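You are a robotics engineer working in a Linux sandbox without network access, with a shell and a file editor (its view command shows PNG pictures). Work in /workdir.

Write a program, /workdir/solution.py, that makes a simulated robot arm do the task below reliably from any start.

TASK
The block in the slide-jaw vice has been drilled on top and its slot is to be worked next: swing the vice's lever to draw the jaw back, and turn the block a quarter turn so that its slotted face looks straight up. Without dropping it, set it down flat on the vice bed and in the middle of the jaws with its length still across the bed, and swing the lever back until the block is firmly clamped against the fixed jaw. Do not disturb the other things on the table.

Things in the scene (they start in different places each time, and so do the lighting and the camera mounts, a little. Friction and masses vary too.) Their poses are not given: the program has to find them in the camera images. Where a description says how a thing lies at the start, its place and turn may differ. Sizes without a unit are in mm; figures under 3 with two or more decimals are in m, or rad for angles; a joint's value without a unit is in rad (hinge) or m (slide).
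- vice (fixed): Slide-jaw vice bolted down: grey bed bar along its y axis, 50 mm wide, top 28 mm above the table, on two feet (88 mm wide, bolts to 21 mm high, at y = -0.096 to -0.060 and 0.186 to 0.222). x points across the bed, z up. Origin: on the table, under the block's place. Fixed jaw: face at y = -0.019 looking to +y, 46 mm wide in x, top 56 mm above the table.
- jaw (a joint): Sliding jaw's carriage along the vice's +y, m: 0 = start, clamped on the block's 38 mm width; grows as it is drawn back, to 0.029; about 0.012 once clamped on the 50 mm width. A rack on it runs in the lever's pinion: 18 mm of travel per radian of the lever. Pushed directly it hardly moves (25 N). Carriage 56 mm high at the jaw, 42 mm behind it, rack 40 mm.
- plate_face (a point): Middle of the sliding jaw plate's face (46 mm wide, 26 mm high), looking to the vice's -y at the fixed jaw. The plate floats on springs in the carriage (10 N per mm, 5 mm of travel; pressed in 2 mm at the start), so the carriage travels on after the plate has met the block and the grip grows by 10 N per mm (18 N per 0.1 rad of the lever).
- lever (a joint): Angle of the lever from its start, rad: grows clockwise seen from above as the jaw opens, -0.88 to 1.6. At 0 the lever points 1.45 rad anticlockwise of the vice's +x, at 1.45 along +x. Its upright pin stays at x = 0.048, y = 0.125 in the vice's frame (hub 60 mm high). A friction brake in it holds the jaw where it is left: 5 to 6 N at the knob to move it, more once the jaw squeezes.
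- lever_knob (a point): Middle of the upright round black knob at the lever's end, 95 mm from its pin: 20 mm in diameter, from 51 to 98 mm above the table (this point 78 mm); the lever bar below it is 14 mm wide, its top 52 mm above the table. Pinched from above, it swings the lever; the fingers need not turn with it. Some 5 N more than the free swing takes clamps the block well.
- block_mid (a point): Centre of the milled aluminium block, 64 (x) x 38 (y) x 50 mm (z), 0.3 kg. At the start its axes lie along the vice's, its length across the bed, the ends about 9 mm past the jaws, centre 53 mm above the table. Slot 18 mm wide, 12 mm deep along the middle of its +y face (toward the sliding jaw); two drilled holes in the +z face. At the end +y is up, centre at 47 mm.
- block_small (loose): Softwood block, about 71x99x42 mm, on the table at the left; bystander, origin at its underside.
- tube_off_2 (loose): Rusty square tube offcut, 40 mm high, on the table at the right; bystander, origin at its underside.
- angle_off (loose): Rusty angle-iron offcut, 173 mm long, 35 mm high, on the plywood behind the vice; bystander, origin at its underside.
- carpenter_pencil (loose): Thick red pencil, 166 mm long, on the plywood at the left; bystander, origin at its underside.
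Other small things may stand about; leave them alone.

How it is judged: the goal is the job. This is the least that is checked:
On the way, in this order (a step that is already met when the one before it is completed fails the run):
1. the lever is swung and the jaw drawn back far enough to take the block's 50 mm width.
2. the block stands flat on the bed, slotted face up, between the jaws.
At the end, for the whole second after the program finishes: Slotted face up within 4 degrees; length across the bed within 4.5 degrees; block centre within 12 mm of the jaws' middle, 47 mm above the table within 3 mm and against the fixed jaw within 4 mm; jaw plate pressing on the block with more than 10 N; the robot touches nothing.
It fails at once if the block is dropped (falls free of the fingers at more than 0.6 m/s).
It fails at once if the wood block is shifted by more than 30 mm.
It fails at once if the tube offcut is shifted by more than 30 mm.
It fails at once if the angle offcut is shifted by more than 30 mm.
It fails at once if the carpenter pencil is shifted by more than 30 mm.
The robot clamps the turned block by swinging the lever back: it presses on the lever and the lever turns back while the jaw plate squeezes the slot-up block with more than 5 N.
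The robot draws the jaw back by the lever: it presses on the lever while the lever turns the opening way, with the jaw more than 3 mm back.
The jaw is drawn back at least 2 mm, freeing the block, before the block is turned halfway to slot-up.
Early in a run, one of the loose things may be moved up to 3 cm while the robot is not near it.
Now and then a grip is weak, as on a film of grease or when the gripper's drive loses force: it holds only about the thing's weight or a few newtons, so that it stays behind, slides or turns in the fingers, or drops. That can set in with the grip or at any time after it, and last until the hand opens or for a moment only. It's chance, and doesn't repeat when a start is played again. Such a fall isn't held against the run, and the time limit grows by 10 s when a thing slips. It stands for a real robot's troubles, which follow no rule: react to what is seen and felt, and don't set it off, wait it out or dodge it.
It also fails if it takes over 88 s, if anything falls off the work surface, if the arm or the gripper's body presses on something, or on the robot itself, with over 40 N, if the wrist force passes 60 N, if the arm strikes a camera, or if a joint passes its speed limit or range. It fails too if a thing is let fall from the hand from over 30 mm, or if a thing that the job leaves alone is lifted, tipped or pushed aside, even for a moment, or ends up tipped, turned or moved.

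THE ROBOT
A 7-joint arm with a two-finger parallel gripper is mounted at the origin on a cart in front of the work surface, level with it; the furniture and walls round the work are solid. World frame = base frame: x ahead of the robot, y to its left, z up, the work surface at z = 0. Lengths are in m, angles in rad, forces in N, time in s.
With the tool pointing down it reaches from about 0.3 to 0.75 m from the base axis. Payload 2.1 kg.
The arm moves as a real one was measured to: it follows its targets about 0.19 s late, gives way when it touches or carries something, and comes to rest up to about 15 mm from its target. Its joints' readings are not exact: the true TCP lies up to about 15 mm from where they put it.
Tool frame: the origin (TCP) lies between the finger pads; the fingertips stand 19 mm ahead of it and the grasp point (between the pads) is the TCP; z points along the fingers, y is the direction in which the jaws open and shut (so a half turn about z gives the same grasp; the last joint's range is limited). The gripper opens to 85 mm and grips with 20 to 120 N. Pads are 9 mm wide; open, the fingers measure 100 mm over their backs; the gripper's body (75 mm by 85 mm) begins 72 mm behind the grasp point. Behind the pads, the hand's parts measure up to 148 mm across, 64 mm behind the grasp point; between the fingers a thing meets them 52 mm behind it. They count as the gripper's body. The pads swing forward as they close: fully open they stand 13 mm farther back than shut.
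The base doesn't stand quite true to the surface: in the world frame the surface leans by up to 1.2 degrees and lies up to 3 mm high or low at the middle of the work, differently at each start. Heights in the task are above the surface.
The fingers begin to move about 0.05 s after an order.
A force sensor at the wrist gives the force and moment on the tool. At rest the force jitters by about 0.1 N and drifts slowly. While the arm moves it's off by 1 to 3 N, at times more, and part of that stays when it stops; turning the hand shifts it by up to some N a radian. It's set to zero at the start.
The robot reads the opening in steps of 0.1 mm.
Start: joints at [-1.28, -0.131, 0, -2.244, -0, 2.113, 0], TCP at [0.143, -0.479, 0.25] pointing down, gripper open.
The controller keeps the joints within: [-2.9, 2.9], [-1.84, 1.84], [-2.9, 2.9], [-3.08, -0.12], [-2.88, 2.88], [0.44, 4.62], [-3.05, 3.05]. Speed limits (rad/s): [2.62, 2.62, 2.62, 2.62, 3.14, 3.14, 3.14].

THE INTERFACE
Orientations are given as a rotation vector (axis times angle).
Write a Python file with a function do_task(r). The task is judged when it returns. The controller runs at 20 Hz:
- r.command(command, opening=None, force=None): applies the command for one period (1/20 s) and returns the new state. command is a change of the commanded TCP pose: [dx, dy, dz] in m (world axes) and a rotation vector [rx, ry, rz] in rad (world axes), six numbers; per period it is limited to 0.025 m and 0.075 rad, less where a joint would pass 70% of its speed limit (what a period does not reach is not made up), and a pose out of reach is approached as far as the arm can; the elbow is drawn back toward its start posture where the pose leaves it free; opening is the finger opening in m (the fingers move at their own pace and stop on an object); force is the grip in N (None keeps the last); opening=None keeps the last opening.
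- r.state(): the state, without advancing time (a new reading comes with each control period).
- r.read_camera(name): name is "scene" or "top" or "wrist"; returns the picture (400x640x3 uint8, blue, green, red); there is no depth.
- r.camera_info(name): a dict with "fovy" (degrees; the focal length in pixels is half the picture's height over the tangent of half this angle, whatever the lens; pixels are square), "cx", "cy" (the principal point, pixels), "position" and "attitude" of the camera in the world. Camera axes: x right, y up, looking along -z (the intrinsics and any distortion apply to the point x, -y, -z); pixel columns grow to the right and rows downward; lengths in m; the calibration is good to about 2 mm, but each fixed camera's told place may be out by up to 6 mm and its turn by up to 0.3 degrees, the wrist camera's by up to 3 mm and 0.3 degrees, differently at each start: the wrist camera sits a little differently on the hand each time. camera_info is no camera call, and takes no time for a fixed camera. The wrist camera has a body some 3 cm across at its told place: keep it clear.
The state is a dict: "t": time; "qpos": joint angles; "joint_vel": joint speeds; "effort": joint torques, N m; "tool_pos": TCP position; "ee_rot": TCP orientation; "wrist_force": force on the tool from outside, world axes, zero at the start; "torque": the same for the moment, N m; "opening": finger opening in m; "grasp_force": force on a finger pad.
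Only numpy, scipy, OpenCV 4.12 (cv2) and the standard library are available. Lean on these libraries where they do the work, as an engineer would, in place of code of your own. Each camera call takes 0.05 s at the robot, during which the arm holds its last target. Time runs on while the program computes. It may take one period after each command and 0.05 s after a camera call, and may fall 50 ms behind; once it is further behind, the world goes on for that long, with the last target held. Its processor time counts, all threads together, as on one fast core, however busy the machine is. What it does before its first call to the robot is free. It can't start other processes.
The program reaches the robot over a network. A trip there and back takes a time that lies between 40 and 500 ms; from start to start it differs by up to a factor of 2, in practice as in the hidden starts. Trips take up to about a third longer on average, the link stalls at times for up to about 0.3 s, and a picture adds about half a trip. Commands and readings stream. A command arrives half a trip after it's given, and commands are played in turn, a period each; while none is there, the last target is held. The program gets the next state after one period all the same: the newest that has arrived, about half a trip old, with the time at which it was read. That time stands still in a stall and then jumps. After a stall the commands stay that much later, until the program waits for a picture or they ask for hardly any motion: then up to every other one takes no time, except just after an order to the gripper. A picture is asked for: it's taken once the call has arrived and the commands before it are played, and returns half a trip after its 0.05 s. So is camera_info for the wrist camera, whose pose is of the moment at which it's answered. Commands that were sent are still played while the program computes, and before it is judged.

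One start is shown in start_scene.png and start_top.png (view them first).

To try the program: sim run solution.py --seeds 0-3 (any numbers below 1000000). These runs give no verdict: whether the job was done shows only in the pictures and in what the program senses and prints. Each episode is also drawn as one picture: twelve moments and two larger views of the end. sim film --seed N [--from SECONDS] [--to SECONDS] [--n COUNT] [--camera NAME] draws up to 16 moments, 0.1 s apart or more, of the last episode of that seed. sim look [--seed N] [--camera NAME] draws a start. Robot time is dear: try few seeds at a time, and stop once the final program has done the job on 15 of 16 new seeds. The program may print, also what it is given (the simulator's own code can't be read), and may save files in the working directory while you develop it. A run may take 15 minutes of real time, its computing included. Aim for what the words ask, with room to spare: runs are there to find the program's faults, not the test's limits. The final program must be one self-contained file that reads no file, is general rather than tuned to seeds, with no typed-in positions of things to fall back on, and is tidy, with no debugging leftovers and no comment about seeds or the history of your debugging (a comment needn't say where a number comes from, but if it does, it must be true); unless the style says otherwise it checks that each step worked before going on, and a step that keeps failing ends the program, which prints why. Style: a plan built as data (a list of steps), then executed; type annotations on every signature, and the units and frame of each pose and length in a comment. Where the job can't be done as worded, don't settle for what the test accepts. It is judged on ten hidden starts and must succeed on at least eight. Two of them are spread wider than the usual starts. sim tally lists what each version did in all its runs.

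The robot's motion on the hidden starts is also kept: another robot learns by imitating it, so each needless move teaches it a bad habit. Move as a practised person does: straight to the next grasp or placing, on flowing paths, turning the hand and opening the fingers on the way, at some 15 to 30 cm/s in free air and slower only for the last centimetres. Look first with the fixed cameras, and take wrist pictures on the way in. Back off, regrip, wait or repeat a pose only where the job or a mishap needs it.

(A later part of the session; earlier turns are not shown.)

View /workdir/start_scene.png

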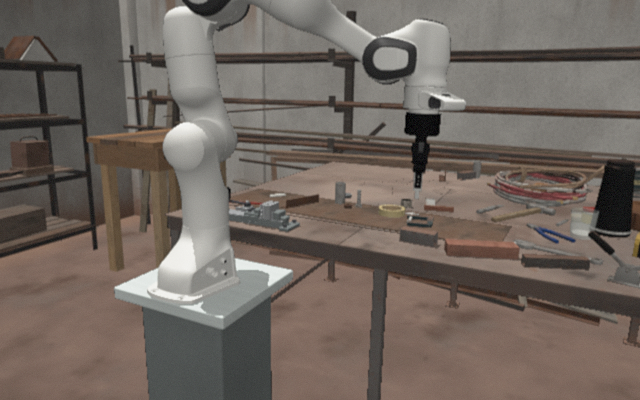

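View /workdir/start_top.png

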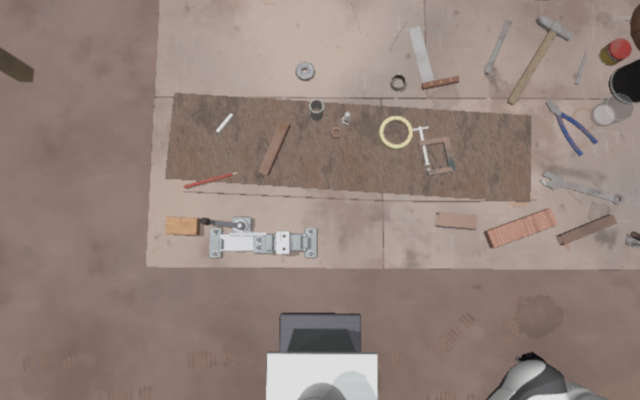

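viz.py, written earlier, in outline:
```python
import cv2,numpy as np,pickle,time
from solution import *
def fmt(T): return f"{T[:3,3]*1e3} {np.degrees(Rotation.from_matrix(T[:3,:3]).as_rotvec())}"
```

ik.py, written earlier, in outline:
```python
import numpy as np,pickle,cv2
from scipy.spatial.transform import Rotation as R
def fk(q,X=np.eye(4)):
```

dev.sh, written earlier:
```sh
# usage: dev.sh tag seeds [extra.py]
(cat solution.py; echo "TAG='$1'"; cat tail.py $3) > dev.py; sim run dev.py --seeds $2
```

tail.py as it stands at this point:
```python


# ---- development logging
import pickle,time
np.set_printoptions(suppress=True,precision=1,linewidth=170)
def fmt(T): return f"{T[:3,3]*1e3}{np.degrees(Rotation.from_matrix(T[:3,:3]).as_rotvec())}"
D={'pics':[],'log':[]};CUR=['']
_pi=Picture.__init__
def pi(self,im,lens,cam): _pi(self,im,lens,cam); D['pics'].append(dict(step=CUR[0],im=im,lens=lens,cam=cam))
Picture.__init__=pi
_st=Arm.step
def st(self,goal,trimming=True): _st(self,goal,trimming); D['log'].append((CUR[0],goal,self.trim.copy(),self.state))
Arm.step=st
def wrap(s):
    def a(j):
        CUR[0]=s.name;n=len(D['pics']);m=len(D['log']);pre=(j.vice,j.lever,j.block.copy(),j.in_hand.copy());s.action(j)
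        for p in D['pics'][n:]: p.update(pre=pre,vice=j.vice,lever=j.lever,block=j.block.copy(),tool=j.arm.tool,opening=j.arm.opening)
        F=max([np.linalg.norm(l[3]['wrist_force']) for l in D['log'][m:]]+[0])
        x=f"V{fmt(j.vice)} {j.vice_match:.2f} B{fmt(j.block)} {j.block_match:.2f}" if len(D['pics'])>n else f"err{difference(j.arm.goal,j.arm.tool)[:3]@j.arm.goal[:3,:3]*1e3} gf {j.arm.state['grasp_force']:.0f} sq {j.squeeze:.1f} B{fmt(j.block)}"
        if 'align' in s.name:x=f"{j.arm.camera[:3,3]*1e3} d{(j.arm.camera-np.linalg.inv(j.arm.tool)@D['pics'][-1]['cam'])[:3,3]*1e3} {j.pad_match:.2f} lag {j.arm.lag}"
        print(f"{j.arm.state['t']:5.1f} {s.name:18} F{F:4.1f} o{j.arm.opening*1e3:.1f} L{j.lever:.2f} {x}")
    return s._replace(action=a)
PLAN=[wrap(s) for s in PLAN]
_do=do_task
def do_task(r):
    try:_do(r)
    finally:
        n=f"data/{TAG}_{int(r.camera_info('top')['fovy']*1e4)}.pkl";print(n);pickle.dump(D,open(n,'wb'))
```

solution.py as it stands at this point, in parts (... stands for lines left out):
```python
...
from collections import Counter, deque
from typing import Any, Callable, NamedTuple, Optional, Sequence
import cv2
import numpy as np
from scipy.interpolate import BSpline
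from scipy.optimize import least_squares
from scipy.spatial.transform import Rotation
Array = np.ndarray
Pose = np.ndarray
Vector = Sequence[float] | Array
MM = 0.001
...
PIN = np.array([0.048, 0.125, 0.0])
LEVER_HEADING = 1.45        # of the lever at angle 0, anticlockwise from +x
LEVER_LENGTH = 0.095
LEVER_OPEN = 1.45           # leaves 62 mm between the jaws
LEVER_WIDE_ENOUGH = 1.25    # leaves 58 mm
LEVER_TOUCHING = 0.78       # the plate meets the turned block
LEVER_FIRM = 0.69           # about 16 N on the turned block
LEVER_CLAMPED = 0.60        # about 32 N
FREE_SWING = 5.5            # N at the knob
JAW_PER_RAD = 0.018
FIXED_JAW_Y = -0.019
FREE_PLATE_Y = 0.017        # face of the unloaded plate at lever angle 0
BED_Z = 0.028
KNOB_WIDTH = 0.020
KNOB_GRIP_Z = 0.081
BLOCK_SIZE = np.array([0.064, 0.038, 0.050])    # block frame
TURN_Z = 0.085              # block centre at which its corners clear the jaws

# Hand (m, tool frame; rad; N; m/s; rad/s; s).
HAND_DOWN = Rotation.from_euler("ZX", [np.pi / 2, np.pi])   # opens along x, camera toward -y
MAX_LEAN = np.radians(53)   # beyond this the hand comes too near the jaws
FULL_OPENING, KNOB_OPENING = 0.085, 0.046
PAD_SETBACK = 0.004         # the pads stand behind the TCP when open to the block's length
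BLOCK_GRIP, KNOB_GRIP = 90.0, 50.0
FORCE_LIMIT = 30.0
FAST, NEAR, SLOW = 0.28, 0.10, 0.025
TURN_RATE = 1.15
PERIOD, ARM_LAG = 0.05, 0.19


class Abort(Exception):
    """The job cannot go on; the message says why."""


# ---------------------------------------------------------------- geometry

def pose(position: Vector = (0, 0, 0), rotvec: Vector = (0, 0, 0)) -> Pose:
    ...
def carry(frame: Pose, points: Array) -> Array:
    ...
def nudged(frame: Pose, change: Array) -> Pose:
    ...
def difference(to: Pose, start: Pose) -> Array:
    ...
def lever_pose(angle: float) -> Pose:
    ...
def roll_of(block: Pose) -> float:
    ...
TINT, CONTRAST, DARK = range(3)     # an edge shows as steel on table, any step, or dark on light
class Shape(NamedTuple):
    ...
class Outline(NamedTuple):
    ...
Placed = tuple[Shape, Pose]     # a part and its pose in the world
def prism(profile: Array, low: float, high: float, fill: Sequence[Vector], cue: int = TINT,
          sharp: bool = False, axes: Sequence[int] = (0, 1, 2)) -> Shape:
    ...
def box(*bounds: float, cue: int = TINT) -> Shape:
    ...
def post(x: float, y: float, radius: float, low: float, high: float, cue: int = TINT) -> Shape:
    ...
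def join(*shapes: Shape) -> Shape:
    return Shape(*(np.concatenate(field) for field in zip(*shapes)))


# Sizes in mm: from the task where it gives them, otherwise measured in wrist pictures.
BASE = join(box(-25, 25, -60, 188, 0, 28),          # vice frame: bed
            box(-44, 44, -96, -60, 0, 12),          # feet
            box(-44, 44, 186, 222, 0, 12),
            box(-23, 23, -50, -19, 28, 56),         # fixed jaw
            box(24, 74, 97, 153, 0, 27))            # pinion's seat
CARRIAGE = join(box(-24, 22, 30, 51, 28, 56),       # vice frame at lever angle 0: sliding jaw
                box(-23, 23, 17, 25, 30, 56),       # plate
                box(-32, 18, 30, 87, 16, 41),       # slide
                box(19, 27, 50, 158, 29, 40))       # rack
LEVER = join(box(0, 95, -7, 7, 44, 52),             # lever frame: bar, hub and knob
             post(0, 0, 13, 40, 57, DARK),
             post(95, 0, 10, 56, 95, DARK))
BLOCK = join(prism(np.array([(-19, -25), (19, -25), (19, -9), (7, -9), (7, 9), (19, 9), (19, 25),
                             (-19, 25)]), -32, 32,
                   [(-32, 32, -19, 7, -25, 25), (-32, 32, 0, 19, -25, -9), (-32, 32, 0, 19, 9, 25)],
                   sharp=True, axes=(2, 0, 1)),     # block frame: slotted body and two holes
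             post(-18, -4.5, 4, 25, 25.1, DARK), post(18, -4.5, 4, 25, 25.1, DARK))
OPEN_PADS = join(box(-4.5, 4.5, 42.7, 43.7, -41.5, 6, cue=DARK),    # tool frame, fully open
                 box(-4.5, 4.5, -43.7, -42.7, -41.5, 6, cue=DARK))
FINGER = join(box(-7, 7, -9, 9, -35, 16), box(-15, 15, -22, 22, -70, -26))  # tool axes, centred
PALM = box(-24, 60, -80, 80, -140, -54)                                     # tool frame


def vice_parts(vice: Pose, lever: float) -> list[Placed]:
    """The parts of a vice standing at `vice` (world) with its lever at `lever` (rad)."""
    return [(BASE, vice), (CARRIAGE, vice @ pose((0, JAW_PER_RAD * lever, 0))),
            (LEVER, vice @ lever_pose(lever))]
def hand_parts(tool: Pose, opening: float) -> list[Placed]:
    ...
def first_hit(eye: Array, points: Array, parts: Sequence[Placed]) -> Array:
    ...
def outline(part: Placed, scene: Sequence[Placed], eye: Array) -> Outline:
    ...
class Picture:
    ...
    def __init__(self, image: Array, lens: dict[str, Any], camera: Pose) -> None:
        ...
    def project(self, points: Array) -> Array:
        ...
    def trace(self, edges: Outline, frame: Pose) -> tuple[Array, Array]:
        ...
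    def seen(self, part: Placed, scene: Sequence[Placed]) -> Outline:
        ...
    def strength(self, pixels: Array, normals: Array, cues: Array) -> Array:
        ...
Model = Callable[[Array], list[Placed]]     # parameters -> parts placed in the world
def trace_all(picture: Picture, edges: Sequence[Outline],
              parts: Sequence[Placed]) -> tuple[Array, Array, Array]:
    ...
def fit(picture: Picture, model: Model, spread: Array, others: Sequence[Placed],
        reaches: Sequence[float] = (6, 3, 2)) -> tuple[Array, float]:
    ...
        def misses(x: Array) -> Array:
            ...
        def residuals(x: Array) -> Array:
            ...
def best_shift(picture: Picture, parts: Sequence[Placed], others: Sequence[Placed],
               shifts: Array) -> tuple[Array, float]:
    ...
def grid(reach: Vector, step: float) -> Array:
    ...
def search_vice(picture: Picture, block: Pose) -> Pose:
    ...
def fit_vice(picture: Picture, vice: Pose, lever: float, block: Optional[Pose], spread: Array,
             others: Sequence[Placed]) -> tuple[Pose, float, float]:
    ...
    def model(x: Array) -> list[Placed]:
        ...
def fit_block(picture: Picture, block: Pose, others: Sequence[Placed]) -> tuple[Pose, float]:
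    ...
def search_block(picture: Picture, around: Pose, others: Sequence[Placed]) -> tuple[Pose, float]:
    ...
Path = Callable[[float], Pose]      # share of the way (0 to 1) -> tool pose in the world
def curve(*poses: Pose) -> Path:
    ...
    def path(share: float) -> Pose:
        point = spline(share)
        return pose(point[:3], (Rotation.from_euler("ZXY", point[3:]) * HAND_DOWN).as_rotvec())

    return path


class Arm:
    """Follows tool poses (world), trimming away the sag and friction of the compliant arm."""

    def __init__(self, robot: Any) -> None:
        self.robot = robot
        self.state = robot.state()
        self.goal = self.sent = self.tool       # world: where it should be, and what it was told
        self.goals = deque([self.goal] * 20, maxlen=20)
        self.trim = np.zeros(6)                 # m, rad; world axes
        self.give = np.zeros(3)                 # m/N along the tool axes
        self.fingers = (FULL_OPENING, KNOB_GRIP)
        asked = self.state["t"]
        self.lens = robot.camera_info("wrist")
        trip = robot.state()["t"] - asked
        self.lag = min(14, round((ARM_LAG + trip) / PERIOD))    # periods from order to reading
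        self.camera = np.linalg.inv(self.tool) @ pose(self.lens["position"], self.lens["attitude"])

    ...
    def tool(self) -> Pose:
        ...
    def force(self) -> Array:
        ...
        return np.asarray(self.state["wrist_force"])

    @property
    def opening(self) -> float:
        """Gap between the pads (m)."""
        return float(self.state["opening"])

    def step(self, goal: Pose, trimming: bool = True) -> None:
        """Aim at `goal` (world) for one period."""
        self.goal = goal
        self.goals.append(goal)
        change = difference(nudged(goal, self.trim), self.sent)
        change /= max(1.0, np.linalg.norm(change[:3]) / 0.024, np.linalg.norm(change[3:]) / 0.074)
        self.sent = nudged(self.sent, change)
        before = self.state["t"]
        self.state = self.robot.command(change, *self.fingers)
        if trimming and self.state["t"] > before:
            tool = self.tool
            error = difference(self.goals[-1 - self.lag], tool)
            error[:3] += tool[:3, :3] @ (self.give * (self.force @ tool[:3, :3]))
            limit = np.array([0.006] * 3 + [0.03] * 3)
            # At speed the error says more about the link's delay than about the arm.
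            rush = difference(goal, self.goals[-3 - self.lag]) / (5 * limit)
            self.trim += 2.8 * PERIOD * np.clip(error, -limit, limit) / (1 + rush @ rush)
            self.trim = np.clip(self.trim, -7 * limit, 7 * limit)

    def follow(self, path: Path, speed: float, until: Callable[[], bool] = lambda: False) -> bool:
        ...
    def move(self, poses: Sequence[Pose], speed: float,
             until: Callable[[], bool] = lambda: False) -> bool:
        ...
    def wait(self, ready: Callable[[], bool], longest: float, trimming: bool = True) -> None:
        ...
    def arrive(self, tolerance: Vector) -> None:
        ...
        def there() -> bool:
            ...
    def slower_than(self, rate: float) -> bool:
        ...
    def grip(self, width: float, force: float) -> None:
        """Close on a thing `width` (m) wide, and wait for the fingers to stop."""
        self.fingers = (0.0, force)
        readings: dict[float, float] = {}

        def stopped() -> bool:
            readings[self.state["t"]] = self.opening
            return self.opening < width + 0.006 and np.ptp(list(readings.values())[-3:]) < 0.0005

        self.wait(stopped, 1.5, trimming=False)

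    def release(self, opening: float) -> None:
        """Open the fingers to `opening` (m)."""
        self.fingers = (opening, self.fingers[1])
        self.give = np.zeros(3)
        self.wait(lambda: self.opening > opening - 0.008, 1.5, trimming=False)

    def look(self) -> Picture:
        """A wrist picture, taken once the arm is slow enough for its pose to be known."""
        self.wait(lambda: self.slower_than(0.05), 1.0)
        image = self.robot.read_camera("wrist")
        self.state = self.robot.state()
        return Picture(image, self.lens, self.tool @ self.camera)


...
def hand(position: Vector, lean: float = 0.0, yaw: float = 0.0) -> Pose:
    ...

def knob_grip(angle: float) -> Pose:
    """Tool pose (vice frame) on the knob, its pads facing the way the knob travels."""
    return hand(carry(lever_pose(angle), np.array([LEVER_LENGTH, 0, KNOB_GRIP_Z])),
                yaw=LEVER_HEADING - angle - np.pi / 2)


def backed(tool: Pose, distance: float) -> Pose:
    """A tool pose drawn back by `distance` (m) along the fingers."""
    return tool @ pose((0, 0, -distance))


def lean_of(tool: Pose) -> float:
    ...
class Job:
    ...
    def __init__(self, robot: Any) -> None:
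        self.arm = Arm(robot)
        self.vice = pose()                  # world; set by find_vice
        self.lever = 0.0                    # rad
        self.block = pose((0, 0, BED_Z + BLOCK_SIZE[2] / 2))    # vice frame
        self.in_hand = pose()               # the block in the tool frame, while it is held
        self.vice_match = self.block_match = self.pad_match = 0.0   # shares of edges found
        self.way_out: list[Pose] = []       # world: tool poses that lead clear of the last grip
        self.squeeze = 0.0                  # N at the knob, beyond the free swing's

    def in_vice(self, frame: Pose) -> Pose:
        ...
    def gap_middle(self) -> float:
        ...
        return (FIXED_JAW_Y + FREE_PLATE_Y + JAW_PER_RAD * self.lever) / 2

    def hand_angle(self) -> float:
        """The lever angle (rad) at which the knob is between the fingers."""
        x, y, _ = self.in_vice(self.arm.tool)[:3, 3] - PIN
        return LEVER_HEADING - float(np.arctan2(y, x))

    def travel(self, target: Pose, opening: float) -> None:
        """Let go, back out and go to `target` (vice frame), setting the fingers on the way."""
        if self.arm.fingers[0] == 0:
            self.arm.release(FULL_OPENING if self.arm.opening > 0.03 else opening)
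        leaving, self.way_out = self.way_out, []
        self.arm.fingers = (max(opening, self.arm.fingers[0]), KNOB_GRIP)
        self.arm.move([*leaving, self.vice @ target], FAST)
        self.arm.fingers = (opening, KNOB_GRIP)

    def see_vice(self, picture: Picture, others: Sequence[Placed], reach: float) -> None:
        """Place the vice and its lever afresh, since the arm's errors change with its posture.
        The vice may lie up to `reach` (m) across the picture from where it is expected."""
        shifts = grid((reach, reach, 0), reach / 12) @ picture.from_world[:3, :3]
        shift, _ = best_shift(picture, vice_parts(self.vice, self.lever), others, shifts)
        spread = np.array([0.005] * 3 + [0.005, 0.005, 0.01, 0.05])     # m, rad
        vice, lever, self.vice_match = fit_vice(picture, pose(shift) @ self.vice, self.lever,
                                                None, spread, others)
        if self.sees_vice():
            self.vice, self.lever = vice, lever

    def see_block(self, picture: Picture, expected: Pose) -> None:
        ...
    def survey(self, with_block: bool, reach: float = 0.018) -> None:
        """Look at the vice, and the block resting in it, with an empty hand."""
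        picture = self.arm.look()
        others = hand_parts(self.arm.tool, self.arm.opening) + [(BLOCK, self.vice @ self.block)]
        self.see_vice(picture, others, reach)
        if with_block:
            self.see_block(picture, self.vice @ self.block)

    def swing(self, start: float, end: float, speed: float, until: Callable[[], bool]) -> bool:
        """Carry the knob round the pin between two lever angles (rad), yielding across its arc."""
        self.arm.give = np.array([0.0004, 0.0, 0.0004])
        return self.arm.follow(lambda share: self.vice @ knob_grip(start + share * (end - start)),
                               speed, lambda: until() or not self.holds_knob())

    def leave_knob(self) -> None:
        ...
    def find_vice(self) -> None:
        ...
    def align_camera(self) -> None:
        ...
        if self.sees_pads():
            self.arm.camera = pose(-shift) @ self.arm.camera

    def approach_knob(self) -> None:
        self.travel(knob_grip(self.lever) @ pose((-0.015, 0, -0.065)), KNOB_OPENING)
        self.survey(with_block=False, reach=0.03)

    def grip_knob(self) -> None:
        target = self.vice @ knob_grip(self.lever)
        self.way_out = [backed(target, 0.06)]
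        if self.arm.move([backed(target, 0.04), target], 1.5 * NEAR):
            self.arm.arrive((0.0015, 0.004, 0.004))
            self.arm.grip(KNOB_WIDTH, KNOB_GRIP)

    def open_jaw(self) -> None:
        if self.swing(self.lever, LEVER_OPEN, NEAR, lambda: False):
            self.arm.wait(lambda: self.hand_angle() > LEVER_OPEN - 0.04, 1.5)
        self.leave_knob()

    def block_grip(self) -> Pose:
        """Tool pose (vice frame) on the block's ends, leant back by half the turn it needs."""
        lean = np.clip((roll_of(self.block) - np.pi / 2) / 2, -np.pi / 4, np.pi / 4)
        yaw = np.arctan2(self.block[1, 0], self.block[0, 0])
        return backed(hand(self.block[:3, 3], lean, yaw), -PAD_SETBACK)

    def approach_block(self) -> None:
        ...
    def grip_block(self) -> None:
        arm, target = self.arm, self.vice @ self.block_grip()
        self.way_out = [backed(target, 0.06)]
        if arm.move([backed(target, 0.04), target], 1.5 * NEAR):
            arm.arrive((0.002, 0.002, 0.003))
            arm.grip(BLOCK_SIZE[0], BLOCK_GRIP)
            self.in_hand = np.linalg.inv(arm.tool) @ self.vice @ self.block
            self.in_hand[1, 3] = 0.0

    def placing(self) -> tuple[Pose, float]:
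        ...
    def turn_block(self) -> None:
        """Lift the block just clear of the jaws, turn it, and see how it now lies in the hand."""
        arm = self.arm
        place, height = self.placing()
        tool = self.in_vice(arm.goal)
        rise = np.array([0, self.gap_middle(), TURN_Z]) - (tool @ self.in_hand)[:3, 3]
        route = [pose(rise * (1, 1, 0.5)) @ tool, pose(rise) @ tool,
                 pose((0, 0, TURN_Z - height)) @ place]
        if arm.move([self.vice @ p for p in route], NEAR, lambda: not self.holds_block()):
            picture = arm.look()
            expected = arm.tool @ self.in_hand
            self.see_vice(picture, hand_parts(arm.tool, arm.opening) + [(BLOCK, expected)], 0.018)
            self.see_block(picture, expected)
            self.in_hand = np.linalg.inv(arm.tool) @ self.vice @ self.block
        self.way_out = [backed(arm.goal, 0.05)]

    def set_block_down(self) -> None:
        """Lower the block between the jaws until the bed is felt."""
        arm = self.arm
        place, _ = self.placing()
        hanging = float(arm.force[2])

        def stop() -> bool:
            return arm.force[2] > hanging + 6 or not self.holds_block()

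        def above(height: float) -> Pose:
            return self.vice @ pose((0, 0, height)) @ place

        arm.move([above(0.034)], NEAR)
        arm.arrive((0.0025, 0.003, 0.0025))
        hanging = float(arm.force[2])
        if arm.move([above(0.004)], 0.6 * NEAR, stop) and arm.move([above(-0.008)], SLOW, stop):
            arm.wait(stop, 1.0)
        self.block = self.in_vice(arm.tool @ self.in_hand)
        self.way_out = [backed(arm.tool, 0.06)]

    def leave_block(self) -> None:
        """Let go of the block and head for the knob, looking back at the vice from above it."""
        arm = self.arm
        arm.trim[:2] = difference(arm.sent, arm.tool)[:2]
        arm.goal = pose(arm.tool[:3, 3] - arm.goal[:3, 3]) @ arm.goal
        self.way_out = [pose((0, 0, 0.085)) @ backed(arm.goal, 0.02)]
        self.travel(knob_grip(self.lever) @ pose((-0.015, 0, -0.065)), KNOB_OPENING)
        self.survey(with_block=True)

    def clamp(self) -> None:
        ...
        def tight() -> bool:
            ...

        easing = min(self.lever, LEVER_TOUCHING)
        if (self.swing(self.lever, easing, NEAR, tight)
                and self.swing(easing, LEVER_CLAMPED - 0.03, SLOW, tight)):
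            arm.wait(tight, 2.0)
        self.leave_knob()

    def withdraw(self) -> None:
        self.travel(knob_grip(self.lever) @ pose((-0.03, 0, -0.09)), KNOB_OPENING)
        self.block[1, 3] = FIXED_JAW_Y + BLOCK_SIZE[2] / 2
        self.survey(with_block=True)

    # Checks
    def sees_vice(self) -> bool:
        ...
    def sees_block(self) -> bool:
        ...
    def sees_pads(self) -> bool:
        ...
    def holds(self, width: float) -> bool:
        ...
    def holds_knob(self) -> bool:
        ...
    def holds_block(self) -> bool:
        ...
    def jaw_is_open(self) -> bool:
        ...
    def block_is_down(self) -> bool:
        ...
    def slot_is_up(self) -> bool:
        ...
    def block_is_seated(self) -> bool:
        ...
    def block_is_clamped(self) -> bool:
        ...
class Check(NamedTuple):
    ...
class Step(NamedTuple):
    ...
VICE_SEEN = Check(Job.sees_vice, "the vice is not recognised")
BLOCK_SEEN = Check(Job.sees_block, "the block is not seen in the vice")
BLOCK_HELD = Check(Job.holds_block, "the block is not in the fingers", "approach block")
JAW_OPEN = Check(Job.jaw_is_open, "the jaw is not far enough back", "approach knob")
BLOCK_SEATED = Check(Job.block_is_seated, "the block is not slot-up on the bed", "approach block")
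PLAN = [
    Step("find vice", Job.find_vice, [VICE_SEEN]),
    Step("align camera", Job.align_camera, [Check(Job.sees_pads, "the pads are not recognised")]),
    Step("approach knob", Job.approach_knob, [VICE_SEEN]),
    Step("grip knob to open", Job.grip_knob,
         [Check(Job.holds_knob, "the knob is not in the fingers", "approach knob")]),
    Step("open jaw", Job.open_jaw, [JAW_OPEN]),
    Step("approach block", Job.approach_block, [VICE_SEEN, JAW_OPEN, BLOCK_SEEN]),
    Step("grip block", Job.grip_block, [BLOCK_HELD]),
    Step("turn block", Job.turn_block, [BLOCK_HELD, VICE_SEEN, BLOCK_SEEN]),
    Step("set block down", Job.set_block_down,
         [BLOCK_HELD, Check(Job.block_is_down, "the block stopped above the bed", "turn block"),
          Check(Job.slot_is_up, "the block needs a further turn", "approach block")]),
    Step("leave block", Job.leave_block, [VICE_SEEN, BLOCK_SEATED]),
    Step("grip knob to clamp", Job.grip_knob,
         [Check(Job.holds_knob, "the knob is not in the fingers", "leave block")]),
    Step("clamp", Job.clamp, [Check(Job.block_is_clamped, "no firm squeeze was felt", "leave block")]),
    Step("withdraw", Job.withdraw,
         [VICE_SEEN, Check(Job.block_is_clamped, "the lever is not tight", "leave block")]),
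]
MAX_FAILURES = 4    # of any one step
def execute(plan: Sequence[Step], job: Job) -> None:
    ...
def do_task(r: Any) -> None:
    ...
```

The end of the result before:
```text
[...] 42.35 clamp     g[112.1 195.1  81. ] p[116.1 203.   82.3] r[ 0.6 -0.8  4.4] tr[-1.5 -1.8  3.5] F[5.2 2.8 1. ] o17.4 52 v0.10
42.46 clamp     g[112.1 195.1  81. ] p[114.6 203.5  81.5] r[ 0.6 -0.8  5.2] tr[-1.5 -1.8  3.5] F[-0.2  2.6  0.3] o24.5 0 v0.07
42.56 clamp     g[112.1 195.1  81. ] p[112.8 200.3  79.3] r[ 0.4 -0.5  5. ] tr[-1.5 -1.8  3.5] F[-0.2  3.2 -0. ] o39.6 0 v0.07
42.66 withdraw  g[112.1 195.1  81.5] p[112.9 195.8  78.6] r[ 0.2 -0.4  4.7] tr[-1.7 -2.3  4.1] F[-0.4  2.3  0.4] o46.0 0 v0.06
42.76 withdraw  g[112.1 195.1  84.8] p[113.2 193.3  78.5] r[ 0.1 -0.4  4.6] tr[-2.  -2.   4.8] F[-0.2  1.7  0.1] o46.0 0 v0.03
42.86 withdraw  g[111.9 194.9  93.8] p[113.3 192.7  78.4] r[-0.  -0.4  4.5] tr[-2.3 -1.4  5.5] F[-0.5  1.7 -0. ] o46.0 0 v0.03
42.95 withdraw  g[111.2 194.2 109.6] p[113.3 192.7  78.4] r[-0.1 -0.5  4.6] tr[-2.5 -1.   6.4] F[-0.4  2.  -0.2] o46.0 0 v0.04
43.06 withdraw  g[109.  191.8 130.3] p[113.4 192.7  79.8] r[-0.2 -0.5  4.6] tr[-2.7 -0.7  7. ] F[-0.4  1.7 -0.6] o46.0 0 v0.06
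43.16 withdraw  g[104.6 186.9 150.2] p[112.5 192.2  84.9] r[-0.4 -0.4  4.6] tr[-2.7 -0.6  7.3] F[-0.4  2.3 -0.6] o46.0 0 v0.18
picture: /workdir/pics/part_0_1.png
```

```bash
cd /workdir; cat > ident.py <<'E'
import sys,glob
from viz import *
from ik import fk,X
np.set_printoptions(precision=3)
def load(f):
    D=pickle.load(open(f,'rb'));L=D['log']
    if len(L[0])==3: L=[('approach',pose(p,q),np.zeros(6),s) for p,q,s in L]
    t=np.array([l[3]['t'] for l in L]);sent=[l[4] if len(l)>4 else nudged(l[1],l[2]) for l in L]
    q=np.array([l[3]['qpos'] for l in L]);v=np.array([l[3]['joint_vel'] for l in L])
    J=np.array([fk(a,X)[1] for a in q]);T=[pose(l[3]['tool_pos'],l[3]['ee_rot']) for l in L]
    E=np.array([[difference(sent[max(i-d,0)],T[i]) for i in range(len(L))] for d in range(7)])
    bad=np.abs(np.diff(t,prepend=0)-.05)>.02
    ok=np.array([not bad[max(0,i-10):i+2].any() and L[i][0].split()[0] in('approach','withdraw','leave') and np.linalg.norm(L[i][3]['wrist_force'])<4 and abs(v[max(0,i-8):i+3]).max()<1.7 for i in range(len(L))])
    return q,v,np.gradient(v,.05,axis=0),J,E,ok
S=[load(f) for f in sys.argv[1:]]
Kq=np.array([40,30,50,25,35,25,10.]);Kx=np.array([750]*3+[15]*3);Dq=np.array([4,6,5,5,3,2,1.]);Dx=np.array([37]*3+[2]*3)
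W=np.array([1e3]*3+[250]*3)
def res(x,raw=False):
    o=[]
    for k,(q,v,a,J,E,ok) in enumerate(S):
        z=np.zeros(7);Z=[]
        for dq in np.diff(q,axis=0,prepend=q[:1]):
            z=z+(np.sign(dq)-z)*(1-np.exp(-abs(dq)/np.exp(x[21])));Z.append(z)
        Jt=J.transpose(0,2,1);K=np.diag(Kq)+Jt@(np.repeat(x[22:24],3)[:,None]*Kx[:,None]*J)
        tau=np.array(Z)*x[:7]+v*x[7:14]+a*x[14:21]+x[24]*(Jt@(Dx[:,None]*J)@v[...,None])[...,0]+x[25]*(Jt[:,:,:3]@J[:,:3]@a[...,None])[...,0]
        d=np.clip(x[26+k],0,5.99);i=int(d);e=E[i]*(1-d+i)+E[i+1]*(d-i)
        o.append(((e-(J@np.linalg.solve(K,tau[...,None]))[...,0])*W)[ok])
    return o if raw else np.concatenate(o).ravel()
s=least_squares(res,np.r_[[.5]*7,Dq,[.3]*7,-6,1,1,1,1,[1.5]*len(S)],loss='soft_l1',max_nfev=40)
x=s.x;print('fric',x[:7],'\ndamp',x[7:14],'\nmass',x[14:21],'\n',np.exp(x[21]),x[22:])
for o in res(x,True):print(len(o),o.std(0),o.mean(0))
E
OMP_NUM_THREADS=1 python3 ident.py data/probe.pkl data/a_467094.pkl;OMP_NUM_THREADS=1 python3 ident.py data/probe.pkl; OMP_NUM_THREADS=1 python3 ident.py data/a_467094.pkl
python3 - <<'E'
from viz import *
D=pickle.load(open('data/a_467094.pkl','rb'));V=D['pics'][8]['vice'];p=carry(V,PIN)
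for n,g,tr,s in D['log'][::2]:
    if n in('open jaw','clamp') or 6.6<s['t']<7.2 or 39.7<s['t']<40.2:
        r=s['tool_pos']-p;rv=r@V[:3,:3];print(round(s['t'],2),round(1.45-np.arctan2(rv[1],rv[0]),2),np.array([np.cross(r,s['wrist_force'])[2],s['torque'][2],np.cross(r,s['wrist_force'])[2]+s['torque'][2]])/.095)
E
```

```text
fric [0.17  0.467 0.557 0.824 1.216 0.841 0.362] 
damp [-1.884  3.119 -2.115  1.38  -0.691 -0.891 -0.074] 
mass [-0.13  -0.003 -0.454 -0.386 -0.347 -0.252 -0.107] 
 0.0003016186100884222 [ 0.181  0.72  -0.157  0.898  5.635  6.278]
255 [1.168 1.365 1.48  1.25  0.859 0.561] [ 1.147 -0.561  4.385  0.28  -1.882 -0.453]
310 [2.575 2.044 2.895 2.429 2.422 5.181] [ 0.016  0.839  3.545 -1.985 -0.541 -4.451]
fric [-0.547 -0.337  0.358  1.471  1.119  0.923  0.342] 
damp [-0.428  4.715 -2.778  1.137 -0.914 -1.455 -0.291] 
mass [ 0.61   0.144  0.231 -0.561 -0.258 -0.293 -0.091] 
 0.002702235723289939 [ 0.334  0.512 -0.285  0.507  6.002]
255 [1.426 1.259 3.081 1.418 1.078 1.13 ] [ 1.235 -0.296  3.261  0.176 -1.222 -0.383]
fric [0.647 1.125 0.897 0.629 1.343 0.85  0.584] 
damp [-1.089  3.766  3.257  4.043  1.519  0.486  0.546] 
mass [-0.799  0.183 -1.143 -0.2   -0.289 -0.285 -0.105] 
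 6.787123446281875e-05 [0.324 0.974 0.226 2.14  4.682]
310 [2.177 2.171 2.593 2.519 2.286 4.63 ] [-0.164  0.574  3.521 -2.088 -0.453 -4.21 ]
6.62 -0.01 [0.4 0.2 0.6]
6.73 -0.0 [1.  0.2 1.3]
6.83 0.0 [0.9 0.3 1.2]
6.93 0.01 [0.9 0.2 1.1]
7.03 0.02 [ 2.9 -0.3  2.6]
7.12 0.02 [ 3.3 -0.4  2.9]
7.23 0.02 [ 3.6 -0.4  3.2]
7.33 0.02 [ 3.8 -0.2  3.6]
7.43 0.02 [3.6 0.4 4. ]
7.53 0.05 [3.9 1.9 5.8]
7.63 0.11 [4.3 3.3 7.6]
7.73 0.19 [4.5 3.6 8.1]
7.83 0.29 [6.1 3.1 9.2]
7.93 0.39 [5.  2.6 7.6]
8.03 0.49 [6.9 2.5 9.4]
8.13 0.59 [5.4 2.3 7.7]
8.23 0.7 [6.8 2.3 9.2]
8.33 0.8 [6.1 2.3 8.4]
8.43 0.91 [5.9 2.4 8.3]
8.53 1.01 [6.4 2.7 9.1]
8.62 1.11 [6.2 2.9 9.1]
8.73 1.22 [4.2 3.3 7.5]
8.83 1.31 [3.6 3.2 6.8]
8.93 1.36 [4.  3.7 7.6]
9.03 1.38 [2.5 5.2 7.8]
9.13 1.4 [3.8 2.9 6.8]
9.23 1.41 [1.6 0.4 1.9]
39.76 1.41 [1.9 0.3 2.2]
39.85 1.41 [1.8 0.3 2.1]
39.85 1.41 [1.8 0.3 2.1]
40.06 1.41 [ 2.  -0.1  1.9]
40.16 1.41 [ 1.9 -0.   1.9]
40.26 1.41 [1.8 0.  1.8]
40.36 1.41 [1.5 0.1 1.6]
40.46 1.4 [ 0.5 -0.6 -0.1]
40.56 1.4 [-0.5 -4.3 -4.8]
40.66 1.36 [-0.5 -5.  -5.5]
40.76 1.27 [ 1.1 -4.2 -3.1]
40.85 1.19 [ 1.2 -4.2 -3.1]
40.96 1.09 [ 1.3 -4.8 -3.5]
41.06 1.0 [ 3.  -5.2 -2.2]
41.16 0.92 [ 2.  -5.1 -3.2]
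41.26 0.86 [ 1.9 -4.8 -2.9]
41.36 0.83 [ 2.  -5.5 -3.5]
41.45 0.82 [ 2.6 -6.2 -3.6]
41.56 0.79 [ 2.2 -6.3 -4.1]
41.65 0.77 [ 2.9 -6.2 -3.3]
41.75 0.73 [ 1.9 -6.6 -4.7]
41.86 0.7 [ 1.5 -7.1 -5.6]
41.96 0.68 [ 0.9 -7.4 -6.4]
42.06 0.65 [ 0.1 -7.6 -7.5]
42.15 0.63 [-1.2 -7.  -8.3]
42.26 0.61 [-1.6 -7.1 -8.8]
42.35 0.6 [-2.4 -7.2 -9.6]
42.46 0.58 [2.  0.4 2.3]
42.56 0.59 [2.4 0.4 2.7]
```

```bash
cd /workdir; sed '/^Kq=/,$d' ident.py > ident2.py; cat >> ident2.py <<'E'
W=np.array([1e3]*3+[250]*3)
def design(q,v,a,J,E,ok,d,mode,s):
    if mode=='dahl':
        z=np.zeros(7);Z=[]
        for dq in np.diff(q,axis=0,prepend=q[:1]):
            z=z+(np.sign(dq)-z)*(1-np.exp(-abs(dq)/s));Z.append(z)
        Z=np.array(Z)
    else: Z=np.tanh(v/s)
    A=np.concatenate([J*f[:,None,:] for f in(Z,v,a,np.ones_like(v))],2)*W[:,None]
    return A[ok].reshape(-1,28),(E[d]*W)[ok].ravel()
for D in S:
  R=[]
  for d in range(0,5):
    for mode,s in[('dahl',.0003),('dahl',.001),('dahl',.003),('dahl',.01),('t',.005),('t',.03)]:
        A,b=design(*D,d,mode,s);w=np.ones(len(b))
        for i in range(8):
            x=np.linalg.solve(A.T@(A*w[:,None])+np.eye(28)*np.repeat([1e4,1,1e3,1e5],7),A.T@(b*w));r=A@x-b;w=1/np.sqrt(1+r*r)
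        R.append((abs(r).mean(),d,mode,s,x,r))
  R.sort(key=lambda r:r[0]);print([(round(float(r[0]),2),*r[1:4]) for r in R[:6]]);print(R[0][4].reshape(4,7)*1e3,R[0][5].reshape(-1,6).std(0))
E
python3 ident2.py data/probe.pkl data/a_467094.pkl
```

```text
[(1.29, 4, 'dahl', 0.001), (1.3, 4, 'dahl', 0.0003), (1.32, 3, 'dahl', 0.001), (1.32, 3, 'dahl', 0.0003), (1.39, 2, 'dahl', 0.0003), (1.39, 2, 'dahl', 0.001)]
[[  5.418  14.558   0.462  10.659  22.993  11.304  24.111]
 [ 44.612 126.556  56.813 131.696  62.823  47.591  56.638]
 [  2.986   2.989   7.037  -0.354  -3.417  -0.941   0.286]
 [ -1.705  -6.705   0.758   2.166  -1.652  -0.56    1.286]] [1.746 1.048 3.351 2.058 2.005 1.001]
[(3.01, 4, 'dahl', 0.0003), (3.03, 4, 't', 0.005), (3.04, 4, 't', 0.03), (3.11, 3, 't', 0.005), (3.14, 3, 't', 0.03), (3.14, 4, 'dahl', 0.001)]
[[  2.398   2.718   1.502   2.496  15.232  12.534  32.351]
 [ 57.795 151.682  67.926 133.874  76.013  92.673  79.09 ]
 [  7.386   6.24    6.297   0.838  -2.728  -1.057  -4.272]
 [  9.027  -7.588  -5.355  -0.348  -5.562  -7.79   28.957]] [6.051 1.926 3.586 3.526 3.374 4.718]
```

```bash
cd /workdir; cat > ed.py <<'E'
class Ed:
    def __init__(s,f='solution.py'): s.f=f;s.t=open(f).read()
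    def r(s,a,b):
        assert a in s.t,a
        s.t=s.t.replace(a,b)
    def span(s,a,b,n):
        i=s.t.index(a);j=s.t.index(b,i);s.t=s.t[:i]+n+s.t[j:]
    def w(s): open(s.f,'w').write(s.t)
E
python3 - <<'E'
from ed import Ed
e=Ed()
e.r('PALM = box(-24, 60, -80, 80, -140, -54)  ','PALM = box(4, 90, -80, 80, -140, -54)    ')
e.r('box(-7, 7, -9, 9, -35, 16), box(-15, 15, -22, 22, -70, -26)','box(-6, 6, -8, 8, -35, 16), box(-10, 15, -14, 22, -70, -34)')
e.span('TURN_RATE = 1.15','class Abort','''TURN_RATE, JOINT_RATE = 1.15, 1.45
PERIOD, ARM_LAG = 0.05, 0.19

# The arm's links (modified Denavit-Hartenberg: length m, offset m, twist rad), and its joints'
# dead band (rad), extra lag (s) and sag under the block (m), as estimated from logged moves.
LINKS = [(0, 0.333, 0), (0, 0, -np.pi / 2), (0, 0.316, np.pi / 2), (0.0825, 0, np.pi / 2),
         (-0.0825, 0.384, -np.pi / 2), (0, 0, np.pi / 2), (0.088, 0, np.pi / 2)]
DEAD_BAND = np.array([0.004, 0.008, 0.003, 0.007, 0.017, 0.010, 0.022])
EXTRA_LAG = np.array([0.0, 0.07, 0.0, 0.07, 0.0, 0.0, 0.0])
BLOCK_SAG = 0.005


''')
e.r('TURN_Z = 0.085 ','KNOB_CLEAR_Z, BLOCK_CLEAR_Z = 0.145, 0.125     # TCP heights at which the fingers are well clear\nTURN_Z = 0.085 ')
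e.span('class Arm:','    @property','''def jacobian(joints: Array, tcp: Array) -> Array:
    """Motion (m, rad; world axes) of the point `tcp` (m, world) per rad of each joint."""
    frame, frames = pose(), []
    for (length, offset, twist), angle in zip(LINKS, joints):
        frame = frame @ pose((length, 0, 0), (twist, 0, 0)) @ pose((0, 0, offset), (0, 0, angle))
        frames.append(frame[:3, 2:])
    axes, origins = np.moveaxis(frames, 2, 0)
    return np.c_[np.cross(axes, tcp - origins), axes].T


class Arm:
    """Follows tool poses (world), making up for the friction and sag of the compliant arm."""

    def __init__(self, robot: Any) -> None:
        self.robot = robot
        self.lens = robot.camera_info("wrist")
        self.state = robot.state()
        self.camera = (np.linalg.inv(self.tool)     # tool frame
                       @ pose(self.lens["position"], self.lens["attitude"]))
        self.goal = self.sent = self.tool           # world: where it should be, what it was told
        self.trim = np.zeros(6)                     # m, rad; world axes
        self.goals, self.trims = deque([self.goal] * 20, 20), deque([self.trim] * 20, 20)
        self.lag = 14                               # periods from order to reading; look() times it
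        self.sliding = np.zeros(7)                  # which way each joint last went, -1 to 1
        self.sag = 0.0                              # m
        self.give = np.zeros(3)                     # m/N along the tool axes
        self.rest_force = np.zeros(3)               # N, world axes: read before the last grip
        self.fingers = (FULL_OPENING, KNOB_GRIP)    # m, N

''')
e.span('    def step(self','    def wait(','''    def joints_at(self, target: Pose, joints: Array, tool: Pose) -> Array:
        """Joint angles (rad) for `target`, from those at the nearby pose `tool` (both world)."""
        return joints + np.linalg.pinv(jacobian(joints, tool[:3, 3]), 0.01) @ difference(target, tool)

    def lead(self, goal: Pose) -> Array:
        """How far (m, rad; world axes) the order must run ahead for the arm to follow `goal`."""
        motion = jacobian(self.joints_at(goal, self.state["qpos"], self.tool), goal[:3, 3])
        turns = np.linalg.pinv(motion, 0.01) @ difference(goal, self.goal)
        self.sliding += (np.sign(turns) - self.sliding) * np.minimum(np.abs(turns) / 0.004, 0.5)
        self.sliding *= 0.985       # friction relaxes at rest
        ahead = motion @ (DEAD_BAND * self.sliding + EXTRA_LAG * turns / PERIOD)
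        return ahead + (0, 0, self.sag, 0, 0, 0)

    def step(self, goal: Pose, trimming: bool = True) -> None:
        """Aim at `goal` (world) for one period."""
        change = difference(nudged(goal, self.trim + self.lead(goal)), self.sent)
        change /= max(1.0, np.linalg.norm(change[:3]) / 0.024, np.linalg.norm(change[3:]) / 0.074)
        self.goal, self.sent = goal, nudged(self.sent, change)
        self.goals.append(goal)
        self.trims.append(self.trim)
        before = self.state["t"]
        self.state = self.robot.command(change, *self.fingers)
        if trimming and self.state["t"] > before:
            self.adjust_trim()

    def adjust_trim(self) -> None:
        """Add up the tracking error, less the corrections that are still on their way."""
        tool, limit = self.tool, np.array([0.006] * 3 + [0.03] * 3)     # m, rad
        error = difference(self.goals[-1 - self.lag], tool) - self.trim + self.trims[-1 - self.lag]
        error[:3] += tool[:3, :3] @ (self.give * ((self.force - self.rest_force) @ tool[:3, :3]))
        # At speed the error says more about the link's delay than about the arm.
        rush = difference(self.goal, self.goals[-3 - self.lag]) / (4 * limit)
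        calm = 1 / (1 + rush @ rush)
        trim = self.trim * (0.97 + 0.03 * calm) + 0.3 * calm * np.clip(error, -limit, limit)
        self.trim = np.clip(trim, -6 * limit, 6 * limit)

    def follow(self, path: Path, speed: float, until: Callable[[], bool] = lambda: False,
               creep: float = 0.0) -> bool:
        """Run along a path at up to `speed` (m/s), and slowly for its last `creep` (m).
        False if `until` or a collision stopped it."""
        shares = np.linspace(0, 1, 25)
        poses = [path(share) for share in shares]
        joints, times = self.joints_at(poses[0], self.state["qpos"], self.tool), [0.0]
        for a, b in zip(poses, poses[1:]):
            shift, turn = np.linalg.norm(difference(b, a).reshape(2, 3), axis=1)
            earlier, joints = joints, self.joints_at(b, joints, a)
            creeping = np.linalg.norm(poses[-1][:3, 3] - a[:3, 3]) < creep
            times.append(times[-1] + max(shift / (SLOW if creeping else speed), turn / TURN_RATE,
                                         np.abs(joints - earlier).max() / JOINT_RATE))
        ramp = np.hanning(8 + round(7 * speed / FAST))[1:-1]
        pace = np.convolve(np.ones(int(times[-1] / PERIOD) + 1), ramp)
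        allowed = max(FORCE_LIMIT, np.linalg.norm(self.force) + 5)
        for done in np.cumsum(pace) / pace.sum():
            self.step(path(float(np.interp(done * times[-1], times, shares))))
            if until() or np.linalg.norm(self.force) > allowed:
                self.relax()
                return False
        return True

    def move(self, poses: Sequence[Pose], speed: float, until: Callable[[], bool] = lambda: False,
             creep: float = 0.0) -> bool:
        """Go to the last of `poses` (world), rounding the others; otherwise as `follow`."""
        return self.follow(curve(self.goal, *poses), speed, until, creep)

    def relax(self) -> None:
        """Stop pushing: make the place where the tool is its goal."""
        self.goal, self.trim, self.sliding = self.tool, np.zeros(6), np.zeros(7)
        self.goals.extend([self.goal] * 20)
        self.trims.extend([self.trim] * 20)

''')
e.r('''        self.fingers = (0.0, force)
''','''        self.fingers, self.rest_force = (0.0, force), self.force
''')
e.r('self.wait(stopped, 1.5, trimming=False)','self.wait(stopped, 1.5)')
e.r('''        """Open the fingers to `opening` (m)."""
        self.fingers = (opening, self.fingers[1])
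        self.give = np.zeros(3)
''','''        """Stop pushing and open the fingers to `opening` (m)."""
        self.relax()
        self.fingers, self.give, self.sag = (opening, self.fingers[1]), np.zeros(3), 0.0
''')
e.r('''        image = self.robot.read_camera("wrist")
        self.state = self.robot.state()
''','''        asked = self.state["t"]
        image = self.robot.read_camera("wrist")
        self.state = self.robot.state()
        trip = max(0.04, (self.state["t"] - asked - PERIOD) / 1.5)
        self.lag = min(self.lag, int(np.ceil((ARM_LAG + trip) / PERIOD - 0.2)))
''')
e.r('''def backed(''','''def over_knob(angle: float) -> Pose:
    """Tool pose (vice frame) on the way in to the knob, from which the whole vice is in view."""
    return knob_grip(angle) @ pose((-0.035, 0, -0.075))


def backed(''')
e.r('''        self.way_out: list[Pose] = []       # world: tool poses that lead clear of the last grip
        self.squeeze = 0.0                  # N at the knob, beyond the free swing's
''','''        self.clear_z = 0.0                  # m, vice frame: rise to this before moving on
        self.rest_push = 0.0                # N at the knob, read before it is gripped
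        self.squeeze = 0.0                  # N at the knob, beyond the free swing's
''')
e.span('    def travel(','    def see_vice','''    def push(self) -> float:
        """The hand's closing moment about the lever's pin, as a force (N) at the knob."""
        reach = self.arm.tool[:3, 3] - carry(self.vice, PIN)
        return -float((np.cross(reach, self.arm.force) + self.arm.state["torque"])[2]) / LEVER_LENGTH

    def travel(self, target: Pose, opening: float) -> None:
        """Let go, rise clear and go to `target` (vice frame), setting the fingers to `opening`
        (m) once they are clear."""
        arm = self.arm
        if arm.fingers[0] == 0:
            arm.release(FULL_OPENING if arm.opening > KNOB_OPENING else opening)
        rise = self.clear_z - self.in_vice(arm.goal)[2, 3]
        way_out = [pose((0, 0, share * rise)) @ arm.goal for share in (0.5, 1) if rise > 0.005]
        free_z, self.clear_z = self.clear_z - 0.025, 0.0

        def set_fingers() -> bool:
            if self.in_vice(arm.tool)[2, 3] > free_z:
                arm.fingers = (opening, KNOB_GRIP)
            return False

        if not arm.move([*way_out, self.vice @ target], FAST, set_fingers):
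            raise Abort("the hand met something on its way")

''')
e.span('    def swing(','    # Actions','''    def swing(self, end: float, done: Callable[[], bool], creep: float = 0.0) -> None:
        """Carry the knob toward lever angle `end` (rad) until `done`, yielding across its arc,
        and let go."""
        arm, start = self.arm, self.lever
        arm.give = np.array([0.0006, 0.0, 0.0006])

        def over() -> bool:
            if not self.holds_knob():
                return True
            self.lever = self.hand_angle()
            return done()

        if arm.follow(lambda share: self.vice @ knob_grip(start + share * (end - start)),
                      NEAR, over, creep):
            arm.wait(over, 2.0)
        arm.release(KNOB_OPENING)

''')
e.r('self.travel(knob_grip(self.lever) @ pose((-0.015, 0, -0.065)), KNOB_OPENING)','self.travel(over_knob(self.lever), KNOB_OPENING)')
e.span('    def grip_knob','    def block_grip','''    def grip_knob(self) -> None:
        target = self.vice @ knob_grip(self.lever)
        self.clear_z = KNOB_CLEAR_Z
        if self.arm.move([backed(target, 0.045), target], 1.5 * NEAR):
            self.arm.arrive((0.0015, 0.004, 0.004))
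            self.rest_push = self.push()
            self.arm.grip(KNOB_WIDTH, KNOB_GRIP)

    def open_jaw(self) -> None:
        self.swing(LEVER_OPEN, lambda: self.lever > LEVER_OPEN - 0.04)

''')
e.r('''        self.way_out = [backed(target, 0.06)]
''','''        self.clear_z = BLOCK_CLEAR_Z
''')
e.r('''        self.way_out = [backed(arm.goal, 0.05)]
''','')
e.r('''        place, height = self.placing()
        tool''','''        arm.sag = BLOCK_SAG
        place, height = self.placing()
        tool''')
e.span('        arm.move([above(0.034)]','    def withdraw','''        if abs(self.block[1, 3] - self.gap_middle()) > 0.003:
            arm.move([above(0.034)], NEAR)
            arm.arrive((0.003, 0.004, 0.003))
        arm.move([above(0.03), above(0.026), above(-0.014)], 0.7 * NEAR, stop, creep=0.018)
        self.block = self.in_vice(arm.tool @ self.in_hand)

    def leave_block(self) -> None:
        """Let go of the block and head for the knob, looking back at the vice on the way in."""
        self.travel(over_knob(self.lever), KNOB_OPENING)
        self.survey(with_block=True)

    def clamp(self) -> None:
        """Swing the lever back, easing into the squeeze and feeling it grow."""
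        pushes: list[float] = []    # N at the knob
        free: list[float] = []

        def tight() -> bool:
            pushes.append(self.push() - self.rest_push)
            if LEVER_TOUCHING + 0.05 < self.lever < LEVER_TOUCHING + 0.4 and pushes[-1] > 3:
                free.append(min(pushes[-1], FREE_SWING + 2))
            self.squeeze = float(np.mean(pushes[-3:]) - np.median(free or [FREE_SWING]))
            return self.lever < LEVER_CLAMPED or self.squeeze > 8

        self.swing(LEVER_CLAMPED - 0.07, tight, creep=0.022)

''')
e.r('hanging + 6','hanging + 5')
e.r('LEVER_CLAMPED = 0.60        # about 32 N','LEVER_CLAMPED = 0.62        # about 28 N')
e.r('pose((-0.03, 0, -0.09))','pose((-0.05, 0, -0.10))')
e.w()
e=Ed('tail.py');e.r('self.trim.copy(),self.state)','self.trim.copy(),self.state,self.sent)');e.w()
E
sh dev.sh b 2-3
```

```text
seed 2: ran (31.82 s, 0.64 s of it while the program computed)
  peaks (forces smoothed over 0.04 s; joint_speed as a share of its limit): {'wrist_N': 9.73, 'joint_speed': 0.56}
  printed:
      0.0 find vice          F 0.0 o85.4 L0.00 V[511.7 -34.7   0.1][ 0.   0.  -8.5] 0.93 B[ 0.  0. 53.][0. 0. 0.] 0.00
      0.4 align camera       F 0.2 o85.0 L0.00 [ -71.  -17. -154.] d[-1.2  1.  -1.5] 0.99 lag 5
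      5.0 approach knob      F 3.5 o46.0 L-0.01 V[520.5 -42.8   3.6][ 0.2 -0.1 -7. ] 0.87 B[ 0.  0. 53.][0. 0. 0.] 0.00
      6.8 grip knob to open  F12.8 o18.2 L-0.01 err[-1.6 -3.   3. ] gf 51 sq 0.0 B[ 0.  0. 53.][0. 0. 0.]
      9.0 open jaw           F 5.3 o45.0 L1.43 err[ 0.8 -0.3 -1.1] gf 0 sq 0.0 B[ 0.  0. 53.][0. 0. 0.]
     12.1 approach block     F 2.7 o85.0 L1.42 V[515.4 -39.5   1.5][ 0.2 -0.2 -6.8] 0.89 B[ 0.9  0.3 55.5][-0.2  0.  -0. ] 0.98
     14.2 grip block         F 5.9 o61.9 L1.42 err[-2.3 -1.   3.3] gf 100 sq 0.0 B[ 0.9  0.3 55.5][-0.2  0.  -0. ]
     17.3 turn block         F 4.3 o61.9 L1.42 V[515.4 -39.5   1.5][ 0.2 -0.2 -6.8] 0.53 B[ 1.7 17.6 90.7][90.8 -0.   1.6] 0.98
    After 'turn block' the vice is not recognised; going on from 'turn block'.
     18.2 turn block         F 3.7 o61.9 L1.40 V[510.1 -44.7   0.3][ 0.6 -0.6 -6.8] 0.64 B[ 7.4 21.6 88.3][90.3  0.1 -0.8] 0.99
     20.0 set block down     F17.6 o61.9 L1.40 err[0. 0. 0.] gf 102 sq 0.0 B[-1.8 13.2 47.4][89.3  0.1  0.5]
     24.2 leave block        F 6.8 o46.0 L1.41 V[519.9 -47.1   2.8][ 0.3 -0.7 -6.7] 0.83 B[-0.6  9.  48.4][89.2 -0.2  0.4] 0.93
     26.2 grip knob to clamp F 8.7 o16.7 L1.41 err[-4.2 -1.   5.7] gf 50 sq 0.0 B[-0.6  9.  48.4][89.2 -0.2  0.4]
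     28.5 clamp              F 8.4 o45.9 L0.62 err[ 3.5  2.4 -3.1] gf 0 sq 4.7 B[-0.6  9.  48.4][89.2 -0.2  0.4]
     30.4 withdraw           F 2.4 o46.0 L0.61 V[522.4 -45.5   5.2][ 0.1 -0.7 -6.8] 0.85 B[-0.6  4.7 46.2][90.  -0.3  0.7] 0.94
    The block is clamped slot-up.
    data/b_467094.pkl
seed 3: ran (31.13 s, 0.53 s of it while the program computed)
  peaks (forces smoothed over 0.04 s; joint_speed as a share of its limit): {'wrist_N': 11.36, 'joint_speed': 0.52}
  printed:
      0.0 find vice          F 0.0 o85.4 L0.00 V[ 472.4 -102.1   -0. ][ 0.  -0.1  1.6] 0.89 B[ 0.  0. 53.][0. 0. 0.] 0.00
      0.5 align camera       F 0.2 o85.0 L0.00 [ -68.8  -17.3 -152.6] d[ 1.   0.7 -0.1] 0.95 lag 6
      4.7 approach knob      F 3.6 o46.0 L-0.02 V[ 489.  -103.7   -1.4][-0.2 -0.4  3.4] 0.84 B[ 0.  0. 53.][0. 0. 0.] 0.00
      6.7 grip knob to open  F 7.6 o18.3 L-0.02 err[-1.1 -2.8  2.5] gf 51 sq 0.0 B[ 0.  0. 53.][0. 0. 0.]
      8.9 open jaw           F 6.4 o44.2 L1.43 err[ 0.5 -0.5 -1.7] gf 0 sq 0.0 B[ 0.  0. 53.][0. 0. 0.]
     11.8 approach block     F 2.9 o85.0 L1.41 V[481.2 -99.5  -3.7][-0.1 -0.4  3.6] 0.78 B[-3.6  0.2 55.5][-0.1 -0.3 -0.1] 0.93
     14.1 grip block         F 3.6 o62.0 L1.41 err[-1.5 -1.6  2.1] gf 102 sq 0.0 B[-3.6  0.2 55.5][-0.1 -0.3 -0.1]
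     17.7 turn block         F 6.0 o62.0 L1.40 V[ 476.1 -106.6   -3.4][ 0.3 -1.1  3. ] 0.63 B[ 9.4 18.8 88.9][90.6 -0.2  0.6] 0.91
     19.7 set block down     F 5.6 o62.0 L1.40 err[0. 0. 0.] gf 102 sq 0.0 B[ 0.  14.4 47.6][89.8 -0.  -0.2]
     24.0 leave block        F 3.6 o46.0 L1.42 V[ 487.4 -108.3   -0.2][-0.6 -1.1  3.5] 0.81 B[-0.3  9.6 48.6][89.  -1.   0.2] 0.89
     25.9 grip knob to clamp F 4.2 o17.1 L1.42 err[-3.3 -0.1  3.4] gf 51 sq 0.0 B[-0.3  9.6 48.6][89.  -1.   0.2]
     28.2 clamp              F 8.5 o39.2 L0.62 err[ 2.2  1.6 -1.8] gf 0 sq 4.0 B[-0.3  9.6 48.6][89.  -1.   0.2]
     29.7 withdraw           F 2.8 o46.0 L0.62 V[ 488.3 -105.9    0.3][-0.8 -1.3  3.5] 0.86 B[ 0.3  4.7 46.8][89.6 -0.8  0.4] 0.93
    The block is clamped slot-up.
    data/b_467094.pkl
seed 2 drawn, picture: /workdir/pics/film_4_2.png
seed 3 drawn, picture: /workdir/pics/film_4_3.png
2 run
```

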